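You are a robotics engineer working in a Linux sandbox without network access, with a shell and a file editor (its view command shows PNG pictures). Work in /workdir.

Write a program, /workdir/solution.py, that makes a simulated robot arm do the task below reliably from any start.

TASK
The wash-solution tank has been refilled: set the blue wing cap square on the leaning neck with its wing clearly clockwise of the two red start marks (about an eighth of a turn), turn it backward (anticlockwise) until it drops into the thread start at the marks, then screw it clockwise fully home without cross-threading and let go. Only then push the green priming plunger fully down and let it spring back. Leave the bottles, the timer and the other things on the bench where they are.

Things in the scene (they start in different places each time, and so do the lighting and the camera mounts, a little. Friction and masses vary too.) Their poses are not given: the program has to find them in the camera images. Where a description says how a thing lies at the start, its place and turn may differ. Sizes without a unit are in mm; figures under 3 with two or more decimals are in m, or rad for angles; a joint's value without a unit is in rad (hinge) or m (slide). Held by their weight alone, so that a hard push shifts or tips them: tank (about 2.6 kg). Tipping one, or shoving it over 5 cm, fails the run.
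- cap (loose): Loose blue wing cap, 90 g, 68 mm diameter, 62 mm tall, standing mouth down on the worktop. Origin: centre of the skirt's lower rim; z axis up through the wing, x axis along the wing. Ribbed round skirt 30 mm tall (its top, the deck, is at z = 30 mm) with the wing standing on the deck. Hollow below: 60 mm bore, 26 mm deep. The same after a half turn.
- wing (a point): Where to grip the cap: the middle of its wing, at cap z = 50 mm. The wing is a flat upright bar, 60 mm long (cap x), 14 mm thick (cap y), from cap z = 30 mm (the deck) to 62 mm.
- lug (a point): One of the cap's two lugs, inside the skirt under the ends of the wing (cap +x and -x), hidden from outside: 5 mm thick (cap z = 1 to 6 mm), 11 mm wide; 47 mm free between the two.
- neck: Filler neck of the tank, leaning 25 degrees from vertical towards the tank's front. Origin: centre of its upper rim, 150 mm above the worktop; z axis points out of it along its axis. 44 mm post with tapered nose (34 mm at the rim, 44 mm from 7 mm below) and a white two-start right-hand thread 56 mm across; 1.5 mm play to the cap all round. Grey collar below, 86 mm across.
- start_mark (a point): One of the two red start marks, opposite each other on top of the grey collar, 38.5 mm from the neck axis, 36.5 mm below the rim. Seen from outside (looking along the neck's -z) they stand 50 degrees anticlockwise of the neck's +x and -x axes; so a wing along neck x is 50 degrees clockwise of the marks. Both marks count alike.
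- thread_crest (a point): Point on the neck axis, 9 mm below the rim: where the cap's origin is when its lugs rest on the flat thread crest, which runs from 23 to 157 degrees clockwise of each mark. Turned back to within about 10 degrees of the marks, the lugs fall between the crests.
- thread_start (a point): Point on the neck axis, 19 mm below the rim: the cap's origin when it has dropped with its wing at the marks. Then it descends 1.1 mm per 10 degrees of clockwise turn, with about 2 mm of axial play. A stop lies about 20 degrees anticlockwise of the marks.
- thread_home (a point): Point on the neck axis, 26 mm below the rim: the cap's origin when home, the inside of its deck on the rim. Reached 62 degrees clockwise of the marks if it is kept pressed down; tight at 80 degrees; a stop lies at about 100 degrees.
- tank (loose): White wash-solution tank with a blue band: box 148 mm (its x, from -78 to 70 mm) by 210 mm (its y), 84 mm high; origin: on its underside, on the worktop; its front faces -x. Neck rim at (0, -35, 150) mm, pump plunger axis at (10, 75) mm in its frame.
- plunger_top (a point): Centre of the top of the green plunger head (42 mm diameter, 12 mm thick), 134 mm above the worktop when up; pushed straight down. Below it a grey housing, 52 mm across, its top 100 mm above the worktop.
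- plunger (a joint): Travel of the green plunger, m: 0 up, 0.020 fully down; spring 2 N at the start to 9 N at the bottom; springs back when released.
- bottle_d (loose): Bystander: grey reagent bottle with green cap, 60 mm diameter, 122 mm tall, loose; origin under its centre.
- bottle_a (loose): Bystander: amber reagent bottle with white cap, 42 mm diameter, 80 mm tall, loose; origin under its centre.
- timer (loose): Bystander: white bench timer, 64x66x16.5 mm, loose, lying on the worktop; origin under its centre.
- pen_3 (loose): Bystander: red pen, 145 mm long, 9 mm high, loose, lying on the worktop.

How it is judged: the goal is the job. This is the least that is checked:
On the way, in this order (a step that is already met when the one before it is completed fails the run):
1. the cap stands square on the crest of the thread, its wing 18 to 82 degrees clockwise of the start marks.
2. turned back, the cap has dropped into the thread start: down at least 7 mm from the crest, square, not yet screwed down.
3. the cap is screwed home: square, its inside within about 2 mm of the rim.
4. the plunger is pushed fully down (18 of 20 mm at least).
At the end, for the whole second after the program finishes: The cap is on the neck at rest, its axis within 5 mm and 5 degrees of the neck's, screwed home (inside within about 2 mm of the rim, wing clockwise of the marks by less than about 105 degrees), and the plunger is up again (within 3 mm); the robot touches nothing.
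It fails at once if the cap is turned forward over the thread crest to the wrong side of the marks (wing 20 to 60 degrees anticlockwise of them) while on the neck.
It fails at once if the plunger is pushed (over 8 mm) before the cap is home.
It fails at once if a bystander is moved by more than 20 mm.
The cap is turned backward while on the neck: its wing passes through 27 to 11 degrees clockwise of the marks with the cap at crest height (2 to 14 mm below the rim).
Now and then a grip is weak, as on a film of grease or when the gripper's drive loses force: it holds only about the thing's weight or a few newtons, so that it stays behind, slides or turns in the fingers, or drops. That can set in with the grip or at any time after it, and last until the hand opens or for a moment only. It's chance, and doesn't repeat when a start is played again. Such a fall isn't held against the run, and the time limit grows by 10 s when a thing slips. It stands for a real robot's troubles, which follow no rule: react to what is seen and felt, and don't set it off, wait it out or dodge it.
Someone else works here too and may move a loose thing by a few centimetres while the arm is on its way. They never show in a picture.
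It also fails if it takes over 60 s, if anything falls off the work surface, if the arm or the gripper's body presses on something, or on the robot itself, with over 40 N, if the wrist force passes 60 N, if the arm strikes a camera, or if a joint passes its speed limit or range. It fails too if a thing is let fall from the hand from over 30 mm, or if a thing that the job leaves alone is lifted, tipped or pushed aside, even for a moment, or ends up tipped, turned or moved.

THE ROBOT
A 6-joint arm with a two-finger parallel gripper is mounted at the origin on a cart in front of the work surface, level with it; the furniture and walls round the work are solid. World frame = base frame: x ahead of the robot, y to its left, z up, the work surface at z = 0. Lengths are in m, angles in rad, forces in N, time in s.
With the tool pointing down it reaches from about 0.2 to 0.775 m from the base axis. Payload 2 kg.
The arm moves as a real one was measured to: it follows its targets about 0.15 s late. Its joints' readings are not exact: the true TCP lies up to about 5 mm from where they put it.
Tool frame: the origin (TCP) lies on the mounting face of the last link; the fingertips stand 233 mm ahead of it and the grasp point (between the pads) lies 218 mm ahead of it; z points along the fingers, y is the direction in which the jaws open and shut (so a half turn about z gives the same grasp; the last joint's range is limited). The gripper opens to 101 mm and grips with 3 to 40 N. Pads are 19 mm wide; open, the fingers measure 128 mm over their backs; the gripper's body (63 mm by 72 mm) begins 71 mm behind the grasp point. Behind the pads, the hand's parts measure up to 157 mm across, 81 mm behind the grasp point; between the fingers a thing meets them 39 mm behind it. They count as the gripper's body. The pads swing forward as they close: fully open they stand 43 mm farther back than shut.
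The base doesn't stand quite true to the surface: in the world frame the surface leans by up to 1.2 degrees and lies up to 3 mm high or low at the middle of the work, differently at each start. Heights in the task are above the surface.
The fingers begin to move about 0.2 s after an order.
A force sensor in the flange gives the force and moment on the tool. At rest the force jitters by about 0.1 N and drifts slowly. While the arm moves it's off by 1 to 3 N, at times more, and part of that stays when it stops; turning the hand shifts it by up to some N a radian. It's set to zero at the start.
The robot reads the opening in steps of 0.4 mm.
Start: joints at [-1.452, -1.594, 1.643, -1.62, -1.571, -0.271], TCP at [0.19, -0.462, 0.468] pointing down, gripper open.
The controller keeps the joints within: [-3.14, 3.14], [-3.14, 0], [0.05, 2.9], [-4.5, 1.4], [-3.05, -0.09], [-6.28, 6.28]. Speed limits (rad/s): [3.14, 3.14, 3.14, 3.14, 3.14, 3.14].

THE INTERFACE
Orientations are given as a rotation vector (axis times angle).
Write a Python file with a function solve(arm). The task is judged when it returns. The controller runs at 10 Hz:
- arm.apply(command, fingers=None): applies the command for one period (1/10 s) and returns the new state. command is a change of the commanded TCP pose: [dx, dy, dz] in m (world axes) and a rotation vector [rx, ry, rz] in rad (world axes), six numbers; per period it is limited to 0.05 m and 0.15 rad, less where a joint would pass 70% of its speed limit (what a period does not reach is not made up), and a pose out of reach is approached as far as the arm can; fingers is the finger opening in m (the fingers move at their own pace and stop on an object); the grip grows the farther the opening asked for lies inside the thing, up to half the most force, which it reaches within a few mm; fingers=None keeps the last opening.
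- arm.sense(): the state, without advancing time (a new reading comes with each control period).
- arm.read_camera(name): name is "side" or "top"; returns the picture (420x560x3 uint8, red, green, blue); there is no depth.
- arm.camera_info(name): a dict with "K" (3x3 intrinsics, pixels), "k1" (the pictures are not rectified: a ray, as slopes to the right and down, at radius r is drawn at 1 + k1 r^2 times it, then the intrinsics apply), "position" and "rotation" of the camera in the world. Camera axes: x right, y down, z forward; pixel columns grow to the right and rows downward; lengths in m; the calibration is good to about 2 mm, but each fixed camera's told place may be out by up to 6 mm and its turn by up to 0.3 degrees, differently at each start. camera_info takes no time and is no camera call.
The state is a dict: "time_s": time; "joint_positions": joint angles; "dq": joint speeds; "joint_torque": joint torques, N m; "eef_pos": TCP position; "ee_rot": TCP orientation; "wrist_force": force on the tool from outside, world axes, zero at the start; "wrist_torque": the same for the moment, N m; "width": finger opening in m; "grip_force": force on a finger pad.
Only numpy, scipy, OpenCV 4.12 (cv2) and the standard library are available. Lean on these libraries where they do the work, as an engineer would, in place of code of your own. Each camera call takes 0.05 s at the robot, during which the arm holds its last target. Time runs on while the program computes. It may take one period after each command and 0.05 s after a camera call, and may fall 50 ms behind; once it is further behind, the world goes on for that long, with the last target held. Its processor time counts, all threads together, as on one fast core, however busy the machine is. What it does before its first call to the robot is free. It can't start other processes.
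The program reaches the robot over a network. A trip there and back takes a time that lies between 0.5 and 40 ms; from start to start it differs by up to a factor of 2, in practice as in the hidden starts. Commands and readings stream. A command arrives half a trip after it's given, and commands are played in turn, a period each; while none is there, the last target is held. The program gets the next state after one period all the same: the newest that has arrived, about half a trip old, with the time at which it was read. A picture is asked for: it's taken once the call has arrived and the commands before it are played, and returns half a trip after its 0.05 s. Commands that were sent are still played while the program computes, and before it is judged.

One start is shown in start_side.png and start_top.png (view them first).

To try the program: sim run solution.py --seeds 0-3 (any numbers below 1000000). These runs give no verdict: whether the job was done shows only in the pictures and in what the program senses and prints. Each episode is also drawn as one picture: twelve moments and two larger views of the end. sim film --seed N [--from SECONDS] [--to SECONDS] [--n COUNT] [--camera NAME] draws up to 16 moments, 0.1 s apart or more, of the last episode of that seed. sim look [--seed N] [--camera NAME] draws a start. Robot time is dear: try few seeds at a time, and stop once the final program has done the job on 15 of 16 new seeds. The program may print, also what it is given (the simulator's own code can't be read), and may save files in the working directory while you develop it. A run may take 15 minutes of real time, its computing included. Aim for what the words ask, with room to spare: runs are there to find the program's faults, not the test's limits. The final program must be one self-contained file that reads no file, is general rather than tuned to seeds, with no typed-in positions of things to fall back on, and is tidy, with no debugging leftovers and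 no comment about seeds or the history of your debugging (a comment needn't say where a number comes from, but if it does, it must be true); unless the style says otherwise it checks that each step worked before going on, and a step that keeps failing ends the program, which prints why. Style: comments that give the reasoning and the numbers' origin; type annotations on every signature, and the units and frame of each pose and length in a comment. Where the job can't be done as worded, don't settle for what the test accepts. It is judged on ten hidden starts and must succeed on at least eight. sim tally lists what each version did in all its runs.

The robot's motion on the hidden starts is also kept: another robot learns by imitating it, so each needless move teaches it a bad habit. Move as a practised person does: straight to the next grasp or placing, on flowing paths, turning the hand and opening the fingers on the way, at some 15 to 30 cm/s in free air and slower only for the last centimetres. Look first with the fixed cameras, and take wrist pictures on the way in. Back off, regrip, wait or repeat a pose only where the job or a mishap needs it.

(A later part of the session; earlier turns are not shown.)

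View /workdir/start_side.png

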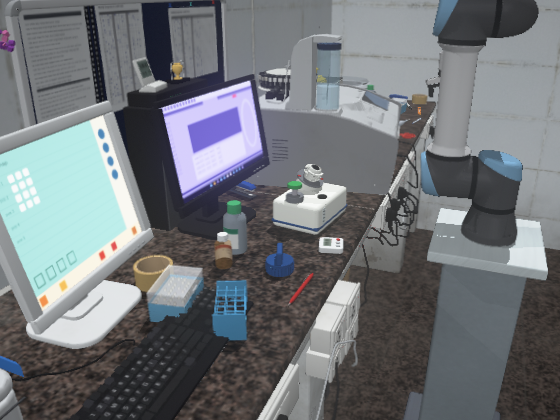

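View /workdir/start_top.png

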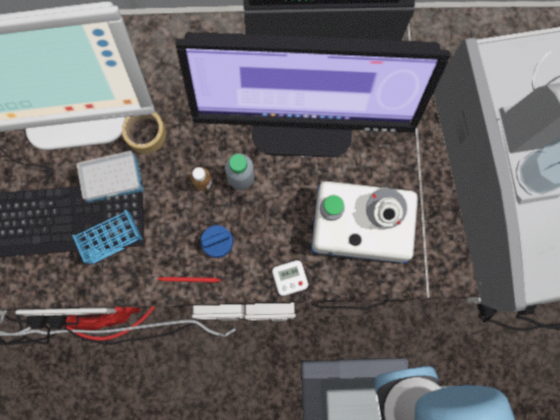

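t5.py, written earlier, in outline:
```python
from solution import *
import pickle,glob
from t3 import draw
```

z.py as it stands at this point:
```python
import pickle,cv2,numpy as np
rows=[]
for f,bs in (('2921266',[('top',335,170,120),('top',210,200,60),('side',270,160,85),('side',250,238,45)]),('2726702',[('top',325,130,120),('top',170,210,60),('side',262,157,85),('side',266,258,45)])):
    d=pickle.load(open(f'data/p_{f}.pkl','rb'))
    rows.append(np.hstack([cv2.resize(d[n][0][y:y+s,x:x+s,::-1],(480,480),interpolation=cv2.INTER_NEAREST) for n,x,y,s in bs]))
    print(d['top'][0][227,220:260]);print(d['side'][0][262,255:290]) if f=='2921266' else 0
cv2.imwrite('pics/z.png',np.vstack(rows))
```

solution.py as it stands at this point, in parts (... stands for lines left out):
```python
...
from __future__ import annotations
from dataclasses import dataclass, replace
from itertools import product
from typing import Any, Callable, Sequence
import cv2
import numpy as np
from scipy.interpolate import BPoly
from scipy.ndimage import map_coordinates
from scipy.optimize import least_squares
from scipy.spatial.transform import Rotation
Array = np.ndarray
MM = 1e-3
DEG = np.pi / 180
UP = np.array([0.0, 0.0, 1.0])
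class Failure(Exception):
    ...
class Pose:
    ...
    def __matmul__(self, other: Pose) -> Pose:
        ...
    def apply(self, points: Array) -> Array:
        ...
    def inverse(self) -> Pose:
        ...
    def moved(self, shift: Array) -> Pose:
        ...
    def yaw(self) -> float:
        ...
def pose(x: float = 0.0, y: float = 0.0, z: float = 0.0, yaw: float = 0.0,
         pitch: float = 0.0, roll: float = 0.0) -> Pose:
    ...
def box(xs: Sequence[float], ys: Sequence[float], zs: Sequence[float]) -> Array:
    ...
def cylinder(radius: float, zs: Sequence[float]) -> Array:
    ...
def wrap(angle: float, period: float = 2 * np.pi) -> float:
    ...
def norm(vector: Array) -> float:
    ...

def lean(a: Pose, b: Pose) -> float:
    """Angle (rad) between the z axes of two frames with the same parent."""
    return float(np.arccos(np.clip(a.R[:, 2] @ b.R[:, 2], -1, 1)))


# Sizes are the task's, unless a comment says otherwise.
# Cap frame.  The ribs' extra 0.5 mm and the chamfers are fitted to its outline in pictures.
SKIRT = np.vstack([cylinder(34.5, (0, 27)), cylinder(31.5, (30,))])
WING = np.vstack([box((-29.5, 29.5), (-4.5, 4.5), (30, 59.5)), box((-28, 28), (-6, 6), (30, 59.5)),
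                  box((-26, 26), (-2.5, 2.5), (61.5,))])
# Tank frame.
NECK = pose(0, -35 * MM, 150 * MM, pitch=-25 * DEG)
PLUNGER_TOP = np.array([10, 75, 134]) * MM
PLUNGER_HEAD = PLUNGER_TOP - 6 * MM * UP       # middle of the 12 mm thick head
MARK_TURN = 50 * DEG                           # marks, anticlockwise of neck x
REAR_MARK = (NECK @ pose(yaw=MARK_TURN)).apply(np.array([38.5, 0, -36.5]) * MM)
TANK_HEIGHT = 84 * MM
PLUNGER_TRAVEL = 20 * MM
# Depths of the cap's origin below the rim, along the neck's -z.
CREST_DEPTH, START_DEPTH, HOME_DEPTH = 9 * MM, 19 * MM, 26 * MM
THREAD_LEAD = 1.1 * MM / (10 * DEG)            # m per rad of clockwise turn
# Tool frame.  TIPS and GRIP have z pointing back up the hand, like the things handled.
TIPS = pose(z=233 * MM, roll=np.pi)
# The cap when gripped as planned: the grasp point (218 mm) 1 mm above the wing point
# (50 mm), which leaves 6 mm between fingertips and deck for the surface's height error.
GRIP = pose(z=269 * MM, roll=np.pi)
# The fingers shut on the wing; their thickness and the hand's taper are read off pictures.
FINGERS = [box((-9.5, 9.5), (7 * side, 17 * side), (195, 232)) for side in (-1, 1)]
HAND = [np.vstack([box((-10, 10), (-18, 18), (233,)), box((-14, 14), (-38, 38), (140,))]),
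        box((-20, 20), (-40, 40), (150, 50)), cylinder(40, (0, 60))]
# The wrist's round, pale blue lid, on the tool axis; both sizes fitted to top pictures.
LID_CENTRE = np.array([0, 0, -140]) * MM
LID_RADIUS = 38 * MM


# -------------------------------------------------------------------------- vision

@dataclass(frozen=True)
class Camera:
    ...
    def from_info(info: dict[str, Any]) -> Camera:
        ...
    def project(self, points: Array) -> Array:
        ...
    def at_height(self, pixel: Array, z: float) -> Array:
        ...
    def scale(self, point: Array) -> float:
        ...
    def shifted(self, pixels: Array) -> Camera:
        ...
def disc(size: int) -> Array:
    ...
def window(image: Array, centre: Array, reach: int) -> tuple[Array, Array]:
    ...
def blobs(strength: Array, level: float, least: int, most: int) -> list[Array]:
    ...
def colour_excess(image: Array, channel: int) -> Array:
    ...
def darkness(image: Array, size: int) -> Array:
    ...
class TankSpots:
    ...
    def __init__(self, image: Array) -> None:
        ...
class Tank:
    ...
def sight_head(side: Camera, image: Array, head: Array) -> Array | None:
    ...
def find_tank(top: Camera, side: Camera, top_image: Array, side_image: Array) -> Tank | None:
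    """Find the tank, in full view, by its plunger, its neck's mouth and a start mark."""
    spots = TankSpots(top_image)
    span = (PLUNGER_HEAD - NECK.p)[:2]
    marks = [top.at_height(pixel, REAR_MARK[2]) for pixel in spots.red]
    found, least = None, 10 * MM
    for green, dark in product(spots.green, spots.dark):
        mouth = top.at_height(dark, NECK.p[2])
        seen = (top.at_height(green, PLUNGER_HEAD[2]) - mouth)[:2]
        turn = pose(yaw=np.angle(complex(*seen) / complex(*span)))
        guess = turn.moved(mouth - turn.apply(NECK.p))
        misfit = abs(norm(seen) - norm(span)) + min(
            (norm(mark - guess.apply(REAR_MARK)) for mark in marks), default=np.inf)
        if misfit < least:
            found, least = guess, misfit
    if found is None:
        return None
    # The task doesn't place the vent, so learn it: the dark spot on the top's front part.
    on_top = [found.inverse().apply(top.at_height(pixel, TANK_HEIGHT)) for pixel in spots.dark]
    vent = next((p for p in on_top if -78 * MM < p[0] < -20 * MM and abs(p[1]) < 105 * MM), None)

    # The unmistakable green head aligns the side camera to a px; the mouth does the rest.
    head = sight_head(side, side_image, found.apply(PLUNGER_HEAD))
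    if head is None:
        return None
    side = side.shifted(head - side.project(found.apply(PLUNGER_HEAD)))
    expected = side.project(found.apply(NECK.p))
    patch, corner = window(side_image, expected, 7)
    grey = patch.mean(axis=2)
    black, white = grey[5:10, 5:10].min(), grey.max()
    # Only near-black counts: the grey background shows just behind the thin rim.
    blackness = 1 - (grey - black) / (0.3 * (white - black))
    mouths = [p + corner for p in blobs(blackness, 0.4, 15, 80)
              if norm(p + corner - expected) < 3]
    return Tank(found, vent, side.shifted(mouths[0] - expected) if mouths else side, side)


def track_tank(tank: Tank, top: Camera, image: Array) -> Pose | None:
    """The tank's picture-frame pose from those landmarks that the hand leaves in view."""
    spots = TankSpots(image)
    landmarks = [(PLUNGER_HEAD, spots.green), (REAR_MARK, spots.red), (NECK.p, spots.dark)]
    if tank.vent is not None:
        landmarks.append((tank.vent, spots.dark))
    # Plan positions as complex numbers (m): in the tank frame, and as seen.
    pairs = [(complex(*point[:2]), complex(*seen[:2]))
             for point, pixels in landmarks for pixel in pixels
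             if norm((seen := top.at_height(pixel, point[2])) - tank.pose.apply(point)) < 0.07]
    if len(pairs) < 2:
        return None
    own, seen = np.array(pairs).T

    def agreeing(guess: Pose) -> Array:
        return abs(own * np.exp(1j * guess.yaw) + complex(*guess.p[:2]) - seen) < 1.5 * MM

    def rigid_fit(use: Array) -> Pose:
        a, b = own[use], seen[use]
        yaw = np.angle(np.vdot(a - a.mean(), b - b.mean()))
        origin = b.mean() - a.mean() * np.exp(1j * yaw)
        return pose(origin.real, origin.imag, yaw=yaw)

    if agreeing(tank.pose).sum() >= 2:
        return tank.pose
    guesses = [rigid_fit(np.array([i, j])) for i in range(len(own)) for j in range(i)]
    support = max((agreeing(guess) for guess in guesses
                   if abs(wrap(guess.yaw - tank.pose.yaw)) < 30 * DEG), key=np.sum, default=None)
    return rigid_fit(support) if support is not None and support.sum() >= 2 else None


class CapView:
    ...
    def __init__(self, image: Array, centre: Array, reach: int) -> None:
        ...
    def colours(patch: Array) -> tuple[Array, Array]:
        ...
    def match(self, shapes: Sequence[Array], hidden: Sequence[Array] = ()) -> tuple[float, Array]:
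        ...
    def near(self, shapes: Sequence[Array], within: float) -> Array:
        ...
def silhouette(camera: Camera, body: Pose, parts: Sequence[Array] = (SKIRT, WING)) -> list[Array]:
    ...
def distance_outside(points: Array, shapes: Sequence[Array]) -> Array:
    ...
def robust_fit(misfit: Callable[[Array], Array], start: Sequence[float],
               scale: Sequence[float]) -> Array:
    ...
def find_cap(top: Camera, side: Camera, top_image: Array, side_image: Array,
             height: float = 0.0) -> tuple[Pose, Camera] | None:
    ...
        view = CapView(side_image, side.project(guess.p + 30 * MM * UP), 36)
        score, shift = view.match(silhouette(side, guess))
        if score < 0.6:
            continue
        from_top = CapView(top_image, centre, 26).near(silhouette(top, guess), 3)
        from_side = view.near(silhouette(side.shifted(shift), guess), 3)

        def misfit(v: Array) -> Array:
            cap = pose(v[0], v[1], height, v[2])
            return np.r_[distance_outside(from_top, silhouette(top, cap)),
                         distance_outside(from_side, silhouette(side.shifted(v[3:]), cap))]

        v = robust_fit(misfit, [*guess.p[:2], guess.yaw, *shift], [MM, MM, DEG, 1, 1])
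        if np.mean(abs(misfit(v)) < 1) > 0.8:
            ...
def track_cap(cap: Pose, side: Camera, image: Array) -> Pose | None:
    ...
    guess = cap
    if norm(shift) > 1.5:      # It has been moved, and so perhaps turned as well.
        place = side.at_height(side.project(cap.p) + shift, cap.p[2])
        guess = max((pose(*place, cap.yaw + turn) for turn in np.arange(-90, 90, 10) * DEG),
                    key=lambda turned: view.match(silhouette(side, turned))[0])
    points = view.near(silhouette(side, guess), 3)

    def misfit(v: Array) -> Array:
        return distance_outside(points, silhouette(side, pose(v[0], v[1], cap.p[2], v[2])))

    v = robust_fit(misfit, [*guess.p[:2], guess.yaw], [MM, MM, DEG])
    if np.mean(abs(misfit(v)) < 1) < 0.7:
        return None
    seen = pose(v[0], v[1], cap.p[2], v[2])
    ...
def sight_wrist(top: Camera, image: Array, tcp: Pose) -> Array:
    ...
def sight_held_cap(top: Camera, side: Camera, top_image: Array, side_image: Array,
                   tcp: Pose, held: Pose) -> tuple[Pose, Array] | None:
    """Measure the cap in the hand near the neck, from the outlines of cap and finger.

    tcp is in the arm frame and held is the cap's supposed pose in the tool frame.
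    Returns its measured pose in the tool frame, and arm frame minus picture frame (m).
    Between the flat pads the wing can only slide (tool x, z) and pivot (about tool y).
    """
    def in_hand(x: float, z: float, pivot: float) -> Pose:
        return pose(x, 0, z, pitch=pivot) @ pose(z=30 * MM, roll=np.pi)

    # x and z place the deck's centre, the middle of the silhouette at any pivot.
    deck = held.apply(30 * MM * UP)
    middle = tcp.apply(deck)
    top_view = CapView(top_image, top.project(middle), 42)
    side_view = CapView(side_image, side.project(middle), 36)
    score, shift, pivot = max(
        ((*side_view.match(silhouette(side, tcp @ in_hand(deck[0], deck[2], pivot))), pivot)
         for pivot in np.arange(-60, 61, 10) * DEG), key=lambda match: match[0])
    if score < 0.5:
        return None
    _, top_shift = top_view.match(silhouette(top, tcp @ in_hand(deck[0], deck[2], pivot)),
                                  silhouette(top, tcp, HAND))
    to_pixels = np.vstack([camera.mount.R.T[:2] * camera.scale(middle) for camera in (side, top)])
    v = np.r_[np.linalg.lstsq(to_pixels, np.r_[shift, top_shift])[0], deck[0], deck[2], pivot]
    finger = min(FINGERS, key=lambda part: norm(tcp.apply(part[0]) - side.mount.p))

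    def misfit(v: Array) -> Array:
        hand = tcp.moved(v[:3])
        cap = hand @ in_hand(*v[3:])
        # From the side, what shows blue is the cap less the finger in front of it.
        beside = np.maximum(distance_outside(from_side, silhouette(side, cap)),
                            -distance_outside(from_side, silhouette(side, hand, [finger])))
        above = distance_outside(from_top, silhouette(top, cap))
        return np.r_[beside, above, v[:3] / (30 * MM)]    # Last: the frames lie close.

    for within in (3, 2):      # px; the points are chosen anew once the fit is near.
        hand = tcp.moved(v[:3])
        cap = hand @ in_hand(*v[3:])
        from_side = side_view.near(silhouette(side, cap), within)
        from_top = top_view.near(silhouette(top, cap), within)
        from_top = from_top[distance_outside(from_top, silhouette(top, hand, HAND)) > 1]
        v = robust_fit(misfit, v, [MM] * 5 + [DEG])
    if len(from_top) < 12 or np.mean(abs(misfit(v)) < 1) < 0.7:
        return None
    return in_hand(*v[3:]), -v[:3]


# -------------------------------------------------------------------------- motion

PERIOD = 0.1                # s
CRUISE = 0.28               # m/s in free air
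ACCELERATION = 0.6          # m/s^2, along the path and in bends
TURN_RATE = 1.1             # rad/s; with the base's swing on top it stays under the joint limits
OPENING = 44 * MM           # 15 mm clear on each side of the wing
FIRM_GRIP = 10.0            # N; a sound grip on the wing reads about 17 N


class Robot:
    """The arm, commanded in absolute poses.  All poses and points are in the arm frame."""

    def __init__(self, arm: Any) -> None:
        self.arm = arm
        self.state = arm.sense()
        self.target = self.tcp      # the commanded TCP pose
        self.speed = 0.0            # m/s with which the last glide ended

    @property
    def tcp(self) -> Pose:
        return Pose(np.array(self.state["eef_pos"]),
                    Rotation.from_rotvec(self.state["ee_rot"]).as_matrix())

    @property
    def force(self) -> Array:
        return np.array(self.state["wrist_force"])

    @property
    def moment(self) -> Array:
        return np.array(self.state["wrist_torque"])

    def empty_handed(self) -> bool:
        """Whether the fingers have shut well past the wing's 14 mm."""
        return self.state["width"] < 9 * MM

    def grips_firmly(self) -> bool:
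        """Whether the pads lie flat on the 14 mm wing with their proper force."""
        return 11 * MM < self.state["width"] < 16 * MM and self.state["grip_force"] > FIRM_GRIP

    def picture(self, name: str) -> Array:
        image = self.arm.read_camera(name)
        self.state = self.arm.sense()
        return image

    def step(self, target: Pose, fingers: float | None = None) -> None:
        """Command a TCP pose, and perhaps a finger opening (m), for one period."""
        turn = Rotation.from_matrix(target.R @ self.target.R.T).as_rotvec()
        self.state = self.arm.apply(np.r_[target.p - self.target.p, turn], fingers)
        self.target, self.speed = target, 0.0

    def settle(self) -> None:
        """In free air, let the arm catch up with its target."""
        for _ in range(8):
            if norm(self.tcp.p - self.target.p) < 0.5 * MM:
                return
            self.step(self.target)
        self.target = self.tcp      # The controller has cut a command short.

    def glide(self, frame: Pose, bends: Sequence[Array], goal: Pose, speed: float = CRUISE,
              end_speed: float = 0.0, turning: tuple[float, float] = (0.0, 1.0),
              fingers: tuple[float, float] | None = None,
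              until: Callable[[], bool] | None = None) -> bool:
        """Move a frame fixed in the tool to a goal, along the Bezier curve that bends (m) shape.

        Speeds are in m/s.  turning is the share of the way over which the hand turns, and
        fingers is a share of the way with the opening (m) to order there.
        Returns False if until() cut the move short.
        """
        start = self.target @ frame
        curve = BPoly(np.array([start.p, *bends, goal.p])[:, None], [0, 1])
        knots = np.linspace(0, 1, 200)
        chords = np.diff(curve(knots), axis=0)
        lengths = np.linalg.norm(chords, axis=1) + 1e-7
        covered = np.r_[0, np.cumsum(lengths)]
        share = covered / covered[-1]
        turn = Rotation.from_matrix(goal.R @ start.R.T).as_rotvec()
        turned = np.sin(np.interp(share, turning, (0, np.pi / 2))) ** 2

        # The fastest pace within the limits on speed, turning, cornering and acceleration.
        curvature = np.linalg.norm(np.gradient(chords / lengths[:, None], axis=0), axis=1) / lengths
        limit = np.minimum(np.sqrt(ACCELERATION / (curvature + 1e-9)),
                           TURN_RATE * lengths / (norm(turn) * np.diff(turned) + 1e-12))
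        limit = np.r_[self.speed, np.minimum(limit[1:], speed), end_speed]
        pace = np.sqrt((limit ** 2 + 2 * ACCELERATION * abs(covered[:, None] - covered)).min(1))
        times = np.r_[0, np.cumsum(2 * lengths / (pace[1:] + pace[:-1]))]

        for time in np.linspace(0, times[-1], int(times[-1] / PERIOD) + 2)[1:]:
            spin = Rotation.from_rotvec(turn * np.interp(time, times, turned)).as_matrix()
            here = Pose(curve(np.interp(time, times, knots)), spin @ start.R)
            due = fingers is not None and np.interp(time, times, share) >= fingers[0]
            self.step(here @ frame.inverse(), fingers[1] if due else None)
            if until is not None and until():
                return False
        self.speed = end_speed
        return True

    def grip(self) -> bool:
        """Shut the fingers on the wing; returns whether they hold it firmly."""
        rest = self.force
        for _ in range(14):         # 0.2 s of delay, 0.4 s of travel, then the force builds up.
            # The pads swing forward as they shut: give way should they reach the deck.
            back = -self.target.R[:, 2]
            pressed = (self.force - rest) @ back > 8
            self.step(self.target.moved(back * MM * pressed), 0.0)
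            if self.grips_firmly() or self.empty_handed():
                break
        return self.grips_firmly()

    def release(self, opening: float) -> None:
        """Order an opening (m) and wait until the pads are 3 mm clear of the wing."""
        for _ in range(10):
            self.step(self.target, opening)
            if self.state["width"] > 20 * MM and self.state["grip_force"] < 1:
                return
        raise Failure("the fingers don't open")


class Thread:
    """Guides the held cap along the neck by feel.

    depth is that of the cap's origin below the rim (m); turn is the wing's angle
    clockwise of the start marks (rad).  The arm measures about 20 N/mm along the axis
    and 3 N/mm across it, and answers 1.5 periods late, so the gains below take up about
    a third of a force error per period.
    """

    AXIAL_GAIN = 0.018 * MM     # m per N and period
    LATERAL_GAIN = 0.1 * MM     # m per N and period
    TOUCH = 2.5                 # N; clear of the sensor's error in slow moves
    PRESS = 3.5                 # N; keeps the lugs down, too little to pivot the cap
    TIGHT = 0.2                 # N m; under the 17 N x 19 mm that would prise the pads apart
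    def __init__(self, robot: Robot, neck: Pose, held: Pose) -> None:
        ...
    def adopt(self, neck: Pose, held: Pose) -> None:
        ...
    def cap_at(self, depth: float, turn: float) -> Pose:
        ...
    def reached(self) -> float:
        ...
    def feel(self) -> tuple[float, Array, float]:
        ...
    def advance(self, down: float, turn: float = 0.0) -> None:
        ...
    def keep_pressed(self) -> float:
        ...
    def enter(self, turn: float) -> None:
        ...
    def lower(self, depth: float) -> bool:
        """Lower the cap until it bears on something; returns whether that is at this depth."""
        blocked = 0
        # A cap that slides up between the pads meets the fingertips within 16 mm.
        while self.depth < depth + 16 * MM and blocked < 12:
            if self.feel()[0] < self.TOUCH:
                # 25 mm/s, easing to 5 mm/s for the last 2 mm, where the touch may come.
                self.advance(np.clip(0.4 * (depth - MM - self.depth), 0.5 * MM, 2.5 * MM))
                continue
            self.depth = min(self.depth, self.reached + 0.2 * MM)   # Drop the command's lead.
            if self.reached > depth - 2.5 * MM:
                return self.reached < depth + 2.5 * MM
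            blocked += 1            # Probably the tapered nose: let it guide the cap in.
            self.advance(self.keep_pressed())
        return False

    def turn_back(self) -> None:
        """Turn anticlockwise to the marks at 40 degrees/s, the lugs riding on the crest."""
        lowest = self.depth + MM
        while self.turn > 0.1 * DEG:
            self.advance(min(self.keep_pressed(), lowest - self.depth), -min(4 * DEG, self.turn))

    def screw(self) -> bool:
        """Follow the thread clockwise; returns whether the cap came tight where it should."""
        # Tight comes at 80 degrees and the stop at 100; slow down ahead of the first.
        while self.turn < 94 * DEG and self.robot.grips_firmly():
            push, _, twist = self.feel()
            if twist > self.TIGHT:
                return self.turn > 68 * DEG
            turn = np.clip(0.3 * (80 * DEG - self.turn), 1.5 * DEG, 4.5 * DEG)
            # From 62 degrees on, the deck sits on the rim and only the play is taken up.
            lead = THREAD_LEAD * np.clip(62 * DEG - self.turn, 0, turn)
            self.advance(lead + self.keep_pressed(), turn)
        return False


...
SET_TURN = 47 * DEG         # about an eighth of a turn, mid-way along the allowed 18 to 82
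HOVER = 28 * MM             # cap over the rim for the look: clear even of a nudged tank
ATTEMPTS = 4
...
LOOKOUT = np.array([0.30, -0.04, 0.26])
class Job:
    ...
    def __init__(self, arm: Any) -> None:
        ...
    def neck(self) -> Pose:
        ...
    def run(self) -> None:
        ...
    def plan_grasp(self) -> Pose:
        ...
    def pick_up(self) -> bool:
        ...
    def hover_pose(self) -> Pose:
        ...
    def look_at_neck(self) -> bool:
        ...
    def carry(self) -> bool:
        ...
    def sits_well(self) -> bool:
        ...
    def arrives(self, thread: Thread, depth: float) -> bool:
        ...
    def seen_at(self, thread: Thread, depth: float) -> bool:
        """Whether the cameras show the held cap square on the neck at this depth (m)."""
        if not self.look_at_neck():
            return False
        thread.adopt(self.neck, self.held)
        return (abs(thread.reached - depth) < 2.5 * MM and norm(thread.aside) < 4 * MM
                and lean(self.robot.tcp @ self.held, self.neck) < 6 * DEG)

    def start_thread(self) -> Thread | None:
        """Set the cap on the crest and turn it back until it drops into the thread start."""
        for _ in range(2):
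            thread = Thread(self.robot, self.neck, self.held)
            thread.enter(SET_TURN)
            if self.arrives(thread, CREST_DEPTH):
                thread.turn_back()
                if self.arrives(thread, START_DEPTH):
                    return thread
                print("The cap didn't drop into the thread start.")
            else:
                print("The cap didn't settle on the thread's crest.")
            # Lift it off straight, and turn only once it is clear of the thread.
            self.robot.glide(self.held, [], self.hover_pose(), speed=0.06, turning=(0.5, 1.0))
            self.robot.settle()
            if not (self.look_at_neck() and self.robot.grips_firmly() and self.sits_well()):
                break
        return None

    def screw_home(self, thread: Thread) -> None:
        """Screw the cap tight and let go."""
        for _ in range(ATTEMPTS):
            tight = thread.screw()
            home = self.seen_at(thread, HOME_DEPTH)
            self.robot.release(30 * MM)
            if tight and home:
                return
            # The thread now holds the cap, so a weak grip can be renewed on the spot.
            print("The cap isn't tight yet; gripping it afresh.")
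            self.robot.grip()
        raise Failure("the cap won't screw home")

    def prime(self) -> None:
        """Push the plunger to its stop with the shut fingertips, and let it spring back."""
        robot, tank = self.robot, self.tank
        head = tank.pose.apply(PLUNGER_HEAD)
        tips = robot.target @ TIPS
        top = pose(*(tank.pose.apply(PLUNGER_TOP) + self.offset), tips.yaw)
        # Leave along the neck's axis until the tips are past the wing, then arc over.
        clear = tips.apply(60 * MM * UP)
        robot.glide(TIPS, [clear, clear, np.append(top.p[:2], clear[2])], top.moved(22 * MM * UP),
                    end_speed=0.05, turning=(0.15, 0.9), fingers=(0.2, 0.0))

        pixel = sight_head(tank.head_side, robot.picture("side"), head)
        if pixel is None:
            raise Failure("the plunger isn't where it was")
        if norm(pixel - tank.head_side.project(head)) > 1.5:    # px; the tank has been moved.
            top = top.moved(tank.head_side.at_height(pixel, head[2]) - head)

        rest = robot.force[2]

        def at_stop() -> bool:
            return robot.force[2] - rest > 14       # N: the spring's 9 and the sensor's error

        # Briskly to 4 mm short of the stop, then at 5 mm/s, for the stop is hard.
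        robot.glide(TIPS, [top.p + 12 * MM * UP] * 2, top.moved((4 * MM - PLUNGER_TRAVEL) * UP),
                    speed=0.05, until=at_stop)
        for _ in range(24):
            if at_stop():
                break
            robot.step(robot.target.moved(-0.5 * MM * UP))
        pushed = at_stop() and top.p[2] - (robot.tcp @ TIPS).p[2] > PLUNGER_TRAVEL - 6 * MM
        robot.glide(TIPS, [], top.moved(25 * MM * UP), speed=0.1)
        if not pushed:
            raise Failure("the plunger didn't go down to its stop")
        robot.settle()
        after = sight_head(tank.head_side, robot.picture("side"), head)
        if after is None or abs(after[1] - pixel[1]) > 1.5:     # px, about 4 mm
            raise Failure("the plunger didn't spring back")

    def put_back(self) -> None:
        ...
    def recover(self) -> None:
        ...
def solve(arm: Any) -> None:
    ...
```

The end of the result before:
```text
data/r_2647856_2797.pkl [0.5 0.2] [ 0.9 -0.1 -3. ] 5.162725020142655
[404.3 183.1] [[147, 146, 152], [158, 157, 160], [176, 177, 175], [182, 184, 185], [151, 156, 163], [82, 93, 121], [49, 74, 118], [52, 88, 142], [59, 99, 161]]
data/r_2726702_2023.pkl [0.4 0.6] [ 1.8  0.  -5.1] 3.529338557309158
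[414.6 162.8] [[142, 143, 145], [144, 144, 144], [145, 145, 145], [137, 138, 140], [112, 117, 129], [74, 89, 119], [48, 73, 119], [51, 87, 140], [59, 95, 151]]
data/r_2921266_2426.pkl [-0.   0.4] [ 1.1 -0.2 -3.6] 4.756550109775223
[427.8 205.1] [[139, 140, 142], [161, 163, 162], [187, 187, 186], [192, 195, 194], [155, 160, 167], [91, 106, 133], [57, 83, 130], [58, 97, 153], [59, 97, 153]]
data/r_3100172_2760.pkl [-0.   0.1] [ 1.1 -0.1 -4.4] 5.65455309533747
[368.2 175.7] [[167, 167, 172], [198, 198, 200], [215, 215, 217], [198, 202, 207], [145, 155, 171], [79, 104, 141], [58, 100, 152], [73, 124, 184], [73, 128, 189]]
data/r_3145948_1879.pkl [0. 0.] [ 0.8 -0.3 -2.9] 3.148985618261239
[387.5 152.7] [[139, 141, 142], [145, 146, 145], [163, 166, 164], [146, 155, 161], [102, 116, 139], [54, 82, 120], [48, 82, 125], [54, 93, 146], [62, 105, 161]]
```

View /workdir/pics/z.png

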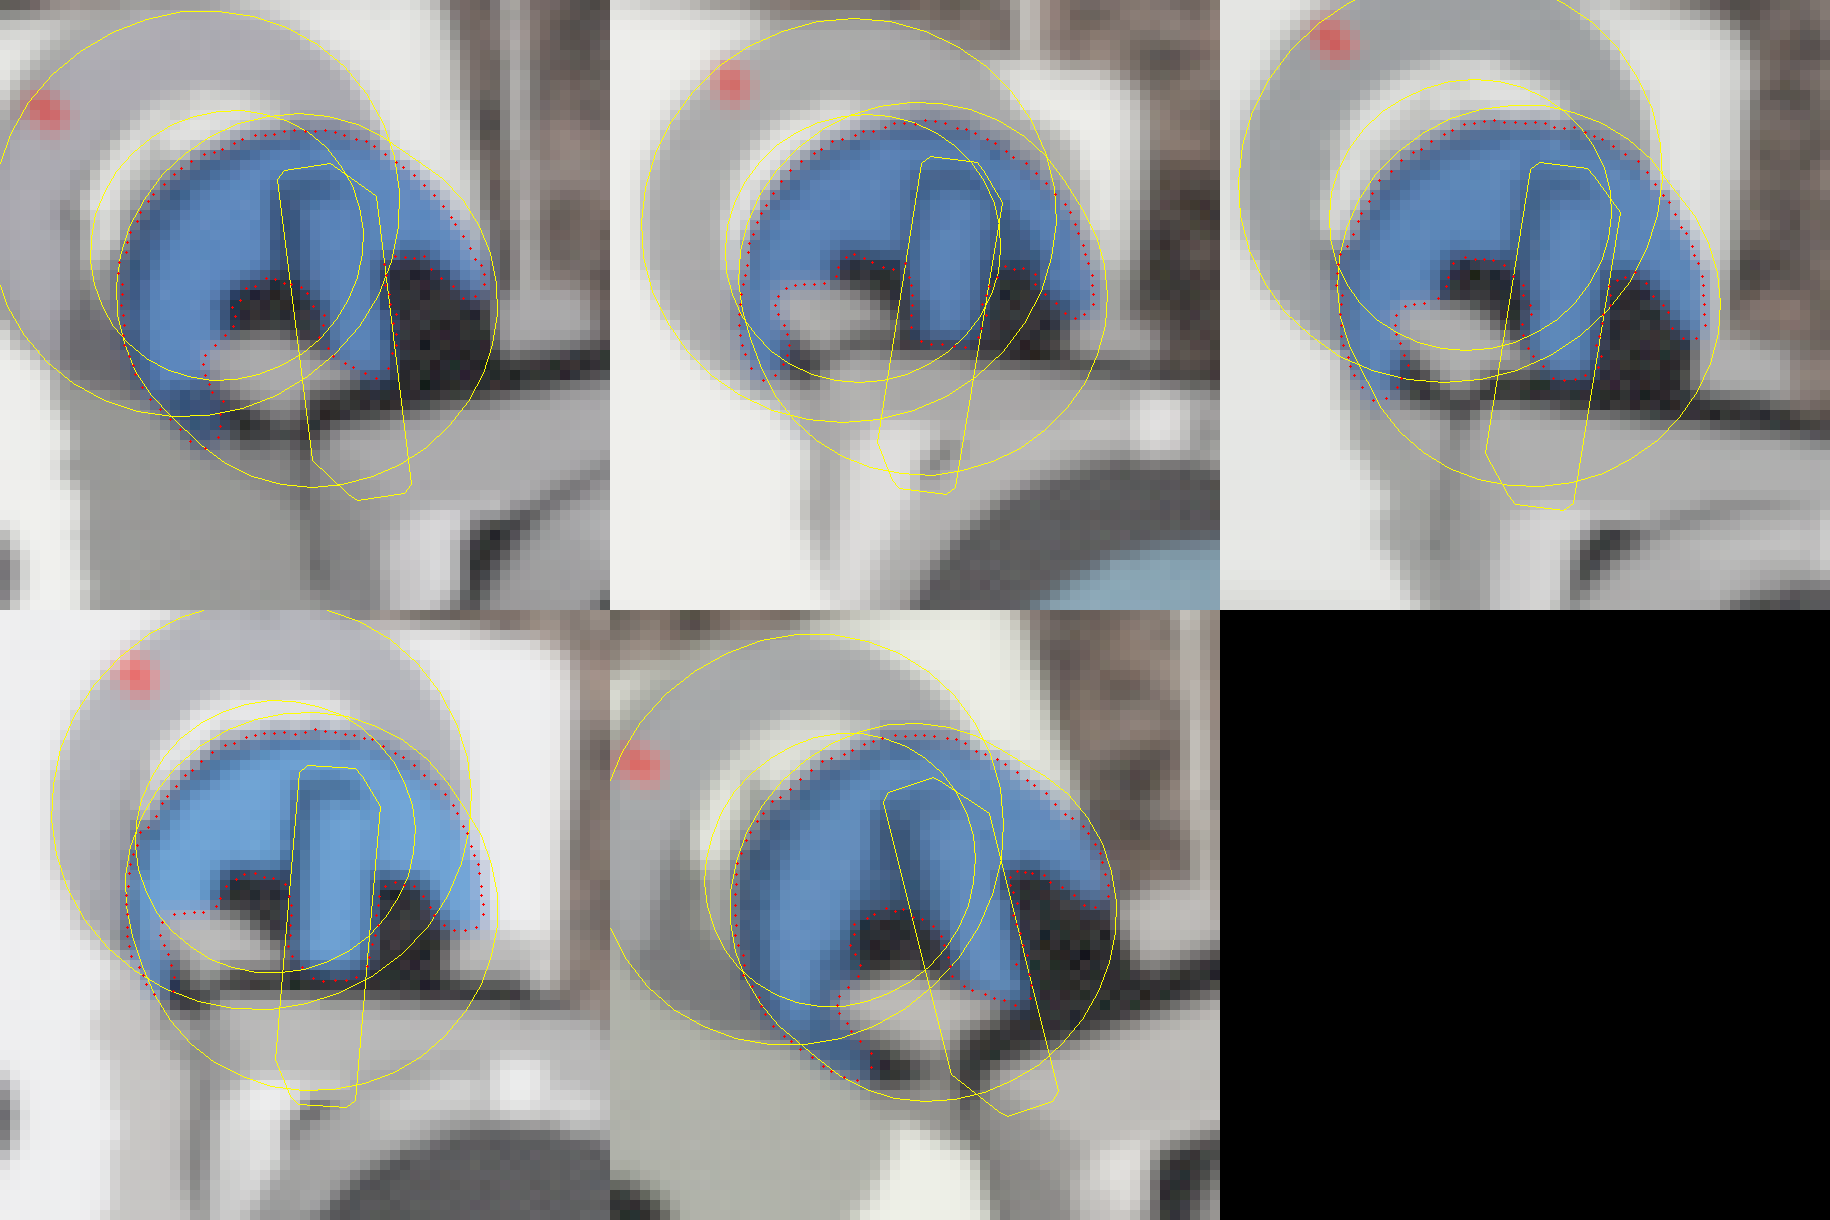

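```bash
cd /workdir; cat > t7.py <<'E'
from t5 import *
np.set_printoptions(precision=2)
H=[];x0=[]
for k,f in enumerate(('data/r_2647856_2797.pkl','data/r_3100172_2760.pkl','data/r_2726702_2023.pkl','data/r_2921266_2426.pkl','data/r_3145948_1879.pkl')):
    for i,(T,t,a,b,tcp) in enumerate(looks(f)):
        if i>(5 if k<2 else 0):break
        h,o=sight_held_cap(T,t.side,a,b,tcp,GRIP);hand=tcp.moved(-o);c=hand@h;S=t.side
        P=CapView(b,S.project(c.p),40).near(silhouette(S,c),2)
        Q=CapView(a,T.project(c.p),40).near(silhouette(T,c),2);Q=Q[distance_outside(Q,silhouette(T,hand,HAND))>1]
        H.append((k,T,S,P,Q,tcp))
        if i==0:x0+=[*(-o/MM),*h.apply(.03*UP)[[0,2]]/MM,0]
D=[]
for f in glob.glob('data/p_*.pkl'):
    d=pickle.load(open(f,'rb'));T=Camera.from_info(d['top_i']);S=Camera.from_info(d['side_i'])
    c,s=find_cap(T,S,d['top'][0],d['side'][0])
    D.append((s,c,CapView(d['side'][0],s.project(c.p),45).near(silhouette(s,c),2)));x0+=[0,0,0]
names='r ch L W H c1 c2 rb zb rt fw fy ft swell dtop'.split()
q0=[34.5,3,29.5,6.5,61.5,1.5,3,33.5,3,31.5,9.5,17,232,-.4,0]
def res(x):
    r,ch,L,W,Hh,c1,c2,rb,zb,rt,fw,fy,ft,sw,dt=x[:15]
    P=np.vstack([cylinder(rb,(0,)),cylinder(r,(zb,30-ch)),cylinder(rt,(30,))]),np.vstack([box((-L,L),(c1-W,W-c1),(30,Hh-c2)),box((c1-L,L-c1),(-W,W),(30,Hh-c2)),box((c2-L,L-c2),(c2-W,W-c2),(Hh,))])
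    F=[box((-fw,fw),(7*s,fy*s),(195,ft)) for s in(-1,1)];o=[(x[:13]-q0[:13])*.2]
    for k,T,S,p,q,tcp in H:
        v=x[15+6*k:21+6*k];hand=tcp.moved(v[:3]*MM);c=hand@pose(v[3]*MM,0,v[4]*MM,pitch=v[5]*DEG)@pose(z=.03,roll=np.pi)
        fi=min(F,key=lambda part:norm(tcp.apply(part[0])-S.mount.p))
        o+=[np.maximum(distance_outside(p,silhouette(S,c,P)),-distance_outside(p,silhouette(S,hand,[fi]))),distance_outside(q-[0,dt],silhouette(T,c,P))-sw]
    for (S,c,b),v in zip(D,x[45:].reshape(-1,3)):o+=[distance_outside(b-v[:2],silhouette(S,c@pose(yaw=v[2]*DEG),P))]
    return np.concatenate(o)
X=np.array(q0+x0)
r=least_squares(lambda d:res(X+d),X*0,loss='cauchy',f_scale=.5,max_nfev=60);x=X+r.x;print(dict(zip(names,x.round(2).tolist())),np.median(abs(r.fun)));print(x[15:45].reshape(-1,6))
E
OMP_NUM_THREADS=1 python3 t7.py
```

```text
{'r': 34.8, 'ch': 13.31, 'L': 29.39, 'W': 6.41, 'H': 60.46, 'c1': 2.67, 'c2': 0.77, 'rb': 33.56, 'zb': 6.34, 'rt': 33.17, 'fw': 9.72, 'fy': 19.42, 'ft': 232.0, 'swell': -0.43, 'dtop': 0.63} 0.14387826268290382
[[  2.11  -5.05   8.36  -4.78 246.48  -2.42]
 [ -3.94   1.24   0.69  -2.53 238.06  -1.49]
 [  6.41   0.43   8.47  -3.21 241.18  -0.02]
 [  4.8   -1.04   4.4   -3.83 239.77  -1.18]
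 [ -2.96   5.85   3.79  -0.84 241.61   0.13]]
```

```bash
cd /workdir; rm part1.py part2.py; sed -i 's/part1/solution/g' t3.py; cat > ed.py <<'E'
s=open('solution.py').read()
def rep(a,b):
    global s
    assert s.count(a)==1,(s.count(a),a)
    s=s.replace(a,b)
def span(a,b,c):
    global s
    i=s.index(a);j=s.index(b,i);s=s[:i]+c+s[j:]
def save():
    open('solution.py','w').write(s);open('dev.py','w').write(s+open('wrap.py').read())
E
python3 - <<'E'
from ed import *
span("# Cap frame.  The ribs","# Tank frame.",'''# Cap frame.  The ribs' bulge and the wing's rounding are fitted to the outline in pictures.
SKIRT = np.vstack([cylinder(33.6, (0,)), cylinder(34.8, (6, 17)), cylinder(33.2, (30,))])
WING = np.vstack([box((-29.4, 29.4), (-3.7, 3.7), (30, 60)),
                  box((-26.7, 26.7), (-6.4, 6.4), (30, 60.3))])
''')
rep("box((-9.5, 9.5), (7 * side, 17 * side)","box((-9.7, 9.7), (7 * side, 19.4 * side)")
rep("their thickness and the hand's taper are read off pictures","their sizes and the hand's taper are taken from pictures")
rep("[0, 0, -140]","[0, 0, -128]")
rep("deck[0], deck[2], pivot]\n","deck[0], deck[2], pivot, 0]\n")
span("    def misfit(v: Array) -> Array:\n        hand = tcp.moved","# -------------------------------------------------------------------------- motion",'''    # Along this direction both cameras measure, and may differ by a mm or so.  That gap is
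    # an unknown of its own, split between them; otherwise it would pass for a pivot.
    shared = np.cross(middle - top.mount.p, middle - side.mount.p)
    shared /= norm(shared)

    def placed(v: Array, sign: int) -> tuple[Pose, Pose]:
        """Picture-frame hand and cap as the side (+1) or the top (-1) camera has them."""
        hand = tcp.moved(v[:3] + sign * v[6] * shared)
        return hand, hand @ in_hand(*v[3:6])

    def misfit(v: Array) -> Array:
        # From the side, what shows blue is the cap less the finger in front of it.
        hand, cap = placed(v, 1)
        beside = np.maximum(distance_outside(from_side, silhouette(side, cap)),
                            -distance_outside(from_side, silhouette(side, hand, [finger])))
        # In the blurred top pictures the bright tank was found to eat 0.4 px off the outline.
        above = distance_outside(from_top, silhouette(top, placed(v, -1)[1])) + 0.4
        return np.r_[beside, above, v[:3] / (30 * MM), v[6] / (2 * MM)]    # Last: weak priors.

    for within in (3, 2):      # px; the points are chosen anew once the fit is near.
        from_side = side_view.near(silhouette(side, placed(v, 1)[1]), within)
        hand, cap = placed(v, -1)
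        from_top = top_view.near(silhouette(top, cap), within)
        from_top = from_top[distance_outside(from_top, silhouette(top, hand, HAND)) > 1]
        v = robust_fit(misfit, v, [MM] * 5 + [DEG, MM])
    if len(from_top) < 12 or np.mean(abs(misfit(v)) < 1) < 0.7:
        return None
    return in_hand(*v[3:6]), -v[:3]


''')
span("        blocked = 0\n","    def turn_back",'''        blocked, pace = 0, 2.5 * MM if self.robot.speed else 0.0      # pace: m per period
        # A cap that slides up between the pads meets the fingertips within 20 mm.
        while self.depth < depth + 20 * MM and blocked < 20:
            if self.feel()[0] < self.TOUCH:
                # Up to 25 mm/s, easing to 5 mm/s for the last 2 mm, where the touch may come.
                pace = np.clip(min(pace + 0.6 * MM, 0.4 * (depth - MM - self.depth)),
                               0.5 * MM, 2.5 * MM)
                self.advance(pace)
                continue
            self.depth = min(self.depth, self.reached + 0.2 * MM)   # Drop the command's lead.
            if self.reached > depth - 2.5 * MM:
                return self.reached < depth + 2.5 * MM
            # The lugs centre the cap along the wing only; across it the skirt can catch on
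            # the thread.  Slide it up to 3 mm to either side until it goes on.
            across = pose(yaw=MARK_TURN - self.turn).R[:2, 1]
            self.aside = self.aside + across * MM * np.cos((blocked + 0.5) * np.pi / 10)
            blocked, pace = blocked + 1, 0.0
            self.advance(self.keep_pressed())
        return False

''')
rep("TIGHT = 0.2                 # N m; under","TIGHT = 0.15                # N m; half")
rep('''        # Tight comes at 80''','''        running = self.feel()[2]
        # Tight comes at 80''')
rep('''            push, _, twist = self.feel()
            if twist > self.TIGHT:
                return self.turn > 68 * DEG
''','''            twist = self.feel()[2]
            if twist - running > self.TIGHT:
                return self.turn > 68 * DEG
            if self.turn < 68 * DEG:    # Follow the thread's friction and the sensor's drift.
                running += 0.3 * (twist - running)
''')
rep('''afresh.")
            self.robot.grip()''','''afresh.")
            thread = Thread(self.robot, self.neck, self.held)
            self.robot.grip()''')
rep("Briskly to 4 mm","Briskly to 3 mm");rep("(4 * MM - PLUNGER","(3 * MM - PLUNGER")
save()
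E
sim run dev.py --seeds 0,2,4-7 | grep -v drawn
```

```text
seed 0: ran (19.8 s)
  peaks (forces smoothed over 0.04 s; joint_speed as a share of its limit): {'wrist_N': 17.76, 'joint_speed': 0.37}
  printed:
    look 8.2 True held [ -0.2 267.9] piv 0.1 off [-4.6  0.8 -4.1] cap [-0.5 -3.7 33.6] [0.2 0. ] dtank 0.0
    lower True 8.0 [0. 0.]; lower True 18.3 [-0.1  0. ]; screw True 83.2 deg 25.2 [-0.1  0.1]
    look 14.3 True held [ -0.2 269.7] piv 2.7 off [-4.5  0.4 -4.6] cap [ -0.1   0.4 -26.5] [ 2.2 -1.4] dtank 0.0
    The cap is screwed home and the pump is primed.
    data/r_2921266_1849.pkl
seed 2: ran (20.39 s, 0.05 s of it while the program computed)
  peaks (forces smoothed over 0.04 s; joint_speed as a share of its limit): {'wrist_N': 20.24, 'joint_speed': 0.41}; upsets: ['cap was moved 19 mm at 3.8 s']
  printed:
    look 8.8 True held [  0.  270.7] piv -0.9 off [-5.2 -1.  -8.2] cap [ 2.6 -5.  34.1] [-0.8 -0. ] dtank 0.0
    lower True 8.2 [0. 0.]; lower True 17.9 [-0.  -0.3]; screw True 83.2 deg 25.3 [-0.2 -0.3]
    look 15.0 True held [ -0.5 272.8] piv 2.7 off [-5.9 -1.1 -9. ] cap [  0.2   0.2 -26.9] [ 3.  -1.9] dtank 0.0
    The cap is screwed home and the pump is primed.
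    data/r_2726702_1908.pkl
seed 4: ran (20.17 s)
  peaks (forces smoothed over 0.04 s; joint_speed as a share of its limit): {'wrist_N': 18.89, 'joint_speed': 0.44}
  printed:
    look 8.0 True held [ -1.8 267.3] piv 0.6 off [ 4.4 -1.5 -0.1] cap [-2.  -2.2 29.7] [0.7 0. ] dtank 0.0
    lower True 7.9 [0. 0.]; lower True 18.3 [-0.  0.]; screw True 83.2 deg 25.1 [-0.2  0. ]
    look 14.1 True held [ -3.2 269. ] piv 5.4 off [ 4.2 -0.6 -0.4] cap [ -0.7  -0.2 -26.7] [ 4.  -2.6] dtank 0.0
    The cap is screwed home and the pump is primed.
    data/r_3100172_1886.pkl
seed 5: ran (21.66 s)
  peaks (forces smoothed over 0.04 s; joint_speed as a share of its limit): {'wrist_N': 18.08, 'joint_speed': 0.4}
  printed:
    look 8.5 True held [  0.8 270.7] piv -0.2 off [ 1.8 -0.3 -6. ] cap [-1.2 -0.8 33.7] [-0.1 -0. ] dtank 0.0
    lower True 10.9 [0. 0.]; lower True 21.4 [-0.1  0.1]; screw True 83.2 deg 28.1 [-0.5  0.1]
    look 15.8 True held [  1.8 271.9] piv -0.3 off [ 2.3 -1.  -6.7] cap [  0.3   0.2 -28.5] [-0.1  0.1] dtank 0.0
    The cap is screwed home and the pump is primed.
    data/r_2685568_2035.pkl
seed 6: ran (20.17 s)
  peaks (forces smoothed over 0.04 s; joint_speed as a share of its limit): {'wrist_N': 23.18, 'joint_speed': 0.42}
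  printed:
    look 8.3 True held [ -3.9 269.4] piv 0.1 off [-3.1  3.2 -4.2] cap [ 0.5 -3.4 30. ] [0.1 0. ] dtank 0.0
    lower True 8.0 [0. 0.]; lower True 18.4 [-0.1  0. ]; screw True 81.7 deg 25.3 [ 0.  -0.2]
    look 14.4 True held [ -5.  269.5] piv 2.2 off [-4.3  4.5 -3.5] cap [  0.3  -1.  -26.6] [ 1.8 -1.1] dtank 0.0
    The cap is screwed home and the pump is primed.
    data/r_2961681_1886.pkl
seed 7: ran (22.3 s)
  peaks (forces smoothed over 0.04 s; joint_speed as a share of its limit): {'wrist_N': 21.48, 'joint_speed': 0.42}
  printed:
    look 8.6 True held [ -2.9 264.7] piv 0.1 off [-5.2 -0.3  0.5] cap [-0.6 -3.4 30.5] [0.1 0. ] dtank 0.0
    lower True 10.3 [0. 0.]; lower True 20.4 [ 0.1 -0. ]; screw True 83.2 deg 27.5 [-0.3 -0.1]
    look 15.5 True held [ -2.5 265. ] piv -0.6 off [-6.2 -0.5  0.6] cap [  0.9  -0.5 -28.2] [-0.6  0.4] dtank 0.0
    The cap is screwed home and the pump is primed.
    data/r_2796696_2098.pkl
6 run
```

```bash
cd /workdir; cat > t8.py <<'E'
from t5 import *
row=[]
for f in sorted(glob.glob('data/p_*.pkl')):
    d=pickle.load(open(f,'rb'));T=Camera.from_info(d['top_i']);S=Camera.from_info(d['side_i'])
    ts=[find_tank(T,S,d['top'][k],d['side'][k]) for k in range(3)];t=ts[0];print(f,*[t.side.K[:2,2]-t.head_side.K[:2,2] for t in ts])
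    row.append(draw(d['side'][0],t.side,(t.pose@NECK).p,silhouette(t.side,t.pose@NECK,[cylinder(12.5,(0,))]),z=14,r=9))
cv2.imwrite('pics/z.png',np.vstack([np.hstack(row[:6]),np.hstack(row[6:])]))
E
python3 t8.py; python3 - <<'E'
from ed import *
span("    # Only near-black counts","def track_tank",'''    # The background shows just behind the thin rim and may be dark itself, so count
    # ever blacker pixels only, until the mouth (about 35 px) stands alone.
    for share in (0.2, 0.15, 0.11, 0.08):
        blackness = 2 - (grey - black) / (share * (white - black))
        for mouth in blobs(blackness, 1, 15, 50):
            if norm(mouth + corner - expected) < 2.5:
                return Tank(found, vent, side.shifted(mouth + corner - expected), side)
    return Tank(found, vent, side, side)


''')
rep("return self.reached < depth + 2.5 * MM","return self.reached < depth + DEPTH_TOLERANCE")
rep("abs(thread.reached - depth) < 2.5 * MM","abs(thread.reached - depth) < DEPTH_TOLERANCE")
rep("self.neck) < 6 * DEG","self.neck) < 8 * DEG")
rep("THREAD_LEAD = ","DEPTH_TOLERANCE = 3.5 * MM                     # half the least gap between those depths\nTHREAD_LEAD = ")
save()
E
python3 t8.py
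cat > inj.py <<'E'

_ap=_A.apply
def _inj(s,c,f=None):
    st=s.a.sense();t=st['time_s']
    if f is not None:s.f=f
    if not hasattr(s,'t0') and st['grip_force']>10:s.t0=t
    if hasattr(s,'t0') and not hasattr(s,'done') and t>=s.t0+T0:
        if s.f>0.02 or t>s.t0+T1:s.done=1;f=s.f
        else:f=W
    return _ap(s,c,f)
_A.apply=_inj
E
cat > inj.sh <<'E'
(cat dev.py inj.py; echo "T0,T1,W=$2,$3,$4") > i_$1.py; sim run i_$1.py --seeds $1
E
sh inj.sh 8 0.5 0.65 0.02; sh inj.sh 9 1.2 1.35 0.02; sh inj.sh 10 2.1 2.25 0.02; sh inj.sh 11 0.8 60 0.0132
```

View /workdir/pics/z.png

```text
data/p_2581008.pkl [ 0.5 -0.2] [ 0.5 -0.2] [ 0.5 -0.2]
data/p_2647856.pkl [0.5 0.2] [0.5 0.2] [0.5 0.2]
data/p_2685568.pkl [-0.1  0.9] [0. 0.] [0. 0.]
data/p_2726702.pkl [0.4 0.6] [0.4 0.6] [0.4 0.6]
data/p_2767602.pkl [0.3 0.2] [0.3 0.2] [0.3 0.2]
data/p_2796696.pkl [0. 0.] [0. 0.] [0. 0.]
data/p_2847610.pkl [-0.  -0.1] [-0.  -0.1] [-0.  -0.1]
data/p_2921266.pkl [-0.   0.4] [-0.   0.4] [-0.   0.4]
data/p_2961681.pkl [0.7 0.2] [0.7 0.2] [0.7 0.1]
data/p_3000892.pkl [-0.7  0.7] [-0.7  0.7] [-0.7  0.7]
data/p_3100172.pkl [-0.   0.1] [-0.   0.1] [-0.   0.1]
data/p_3145948.pkl [0. 0.] [0. 0.] [0. 0.]
data/p_2581008.pkl [ 0.5 -0.2] [ 0.5 -0.2] [ 0.5 -0.2]
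data/p_2647856.pkl [0.5 0.2] [0.5 0.2] [0.4 0.2]
data/p_2685568.pkl [0. 0.] [0. 0.] [0. 0.]
data/p_2726702.pkl [0.4 0.6] [0.4 0.6] [0.4 0.6]
data/p_2767602.pkl [0.3 0.2] [0.3 0.2] [0.3 0.2]
data/p_2796696.pkl [0.4 1. ] [0.3 1. ] [0.3 1. ]
data/p_2847610.pkl [-0.  -0.1] [-0.1 -0.1] [-0.1 -0.1]
data/p_2921266.pkl [-0.1  0.4] [-0.1  0.4] [-0.1  0.4]
data/p_2961681.pkl [0.7 0.2] [0.7 0.2] [0.7 0.1]
data/p_3000892.pkl [-0.7  0.7] [-0.7  0.7] [-0.7  0.7]
data/p_3100172.pkl [-0.   0.1] [-0.   0.1] [-0.   0.1]
data/p_3145948.pkl [0. 0.] [0. 0.] [0. 0.]
seed 8: ran (24.86 s)
  peaks (forces smoothed over 0.04 s; joint_speed as a share of its limit): {'wrist_N': 22.47, 'joint_speed': 0.54}; upsets: ['cap was moved 16 mm at 3.5 s']
  printed:
    The cap slipped out of the fingers.
    look 12.7 True held [  0.3 272.1] piv -0.1 off [-0.6  3.2 -3.8] cap [-0.6 -2.2 29.4] [-0.1 -0. ] dtank 0.0
    lower True 7.8 [0. 0.]; lower True 18.2 [-0.1  0. ]; screw True 83.2 deg 25.2 [-0.4  0.2]
    look 18.9 True held [ -0.4 272.2] piv 0.9 off [-1.4  3.  -3.4] cap [ -0.3   0.6 -26. ] [ 0.9 -0.6] dtank 0.0
    The cap is screwed home and the pump is primed.
    data/r_2767602_2354.pkl
seed 8 drawn, picture: /workdir/pics/film_27_8.png
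1 run
seed 9: ran (11.57 s)
  peaks (forces smoothed over 0.04 s; joint_speed as a share of its limit): {'wrist_N': 4.46, 'joint_speed': 0.39}; upsets: ['cap was moved 22 mm at 3.9 s']
  printed:
    The cap slipped out of the fingers.
    Stopped: the cap isn't standing anywhere in view.
    data/r_2847610_1025.pkl
seed 9 drawn, picture: /workdir/pics/film_28_9.png
1 run
seed 10: ran (11.57 s)
  peaks (forces smoothed over 0.04 s; joint_speed as a share of its limit): {'wrist_N': 4.66, 'joint_speed': 0.52}
  printed:
    look 7.9 False held [  0. 269.] piv 0.0 off [-2.  -1.9  0. ] cap [-0.  0. 28.] [0. 0.] dtank 0.0
    The cap doesn't sit well in the fingers.
    Stopped: the cap isn't standing anywhere in view.
    data/r_3000892_1026.pkl
seed 10 drawn, picture: /workdir/pics/film_29_10.png
1 run
seed 11: ran (21.4 s)
  peaks (forces smoothed over 0.04 s; joint_speed as a share of its limit): {'wrist_N': 19.93, 'joint_speed': 0.36}
  printed:
    look 8.1 True held [  1.  275.1] piv 0.6 off [ 5.9  1.5 -4.1] cap [ 0.4 -2.  26.6] [0.6 0. ] dtank 0.0
    lower True 8.8 [0. 0.]; lower True 19.0 [-0.3  0.1]; screw False 9.0 deg 19.3 [-0.6  0.2]
    look 12.3 True held [  2.  275.9] piv -0.3 off [ 5.8  2.  -4.5] cap [  0.5   0.2 -20.2] [-0.7 -0.6] dtank 0.0
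    The cap isn't tight yet; gripping it afresh.
    screw True 83.2 deg 25.6 [ 0.8 -0.7]
    look 15.3 True held [  2.5 277.1] piv 0.7 off [ 8.2 -0.2 -3.5] cap [ -1.1   1.2 -26.7] [ 0.8 -0.5] dtank 0.0
    The cap is screwed home and the pump is primed.
    data/r_2581008_2009.pkl
seed 11 drawn, picture: /workdir/pics/film_30_11.png
1 run
```

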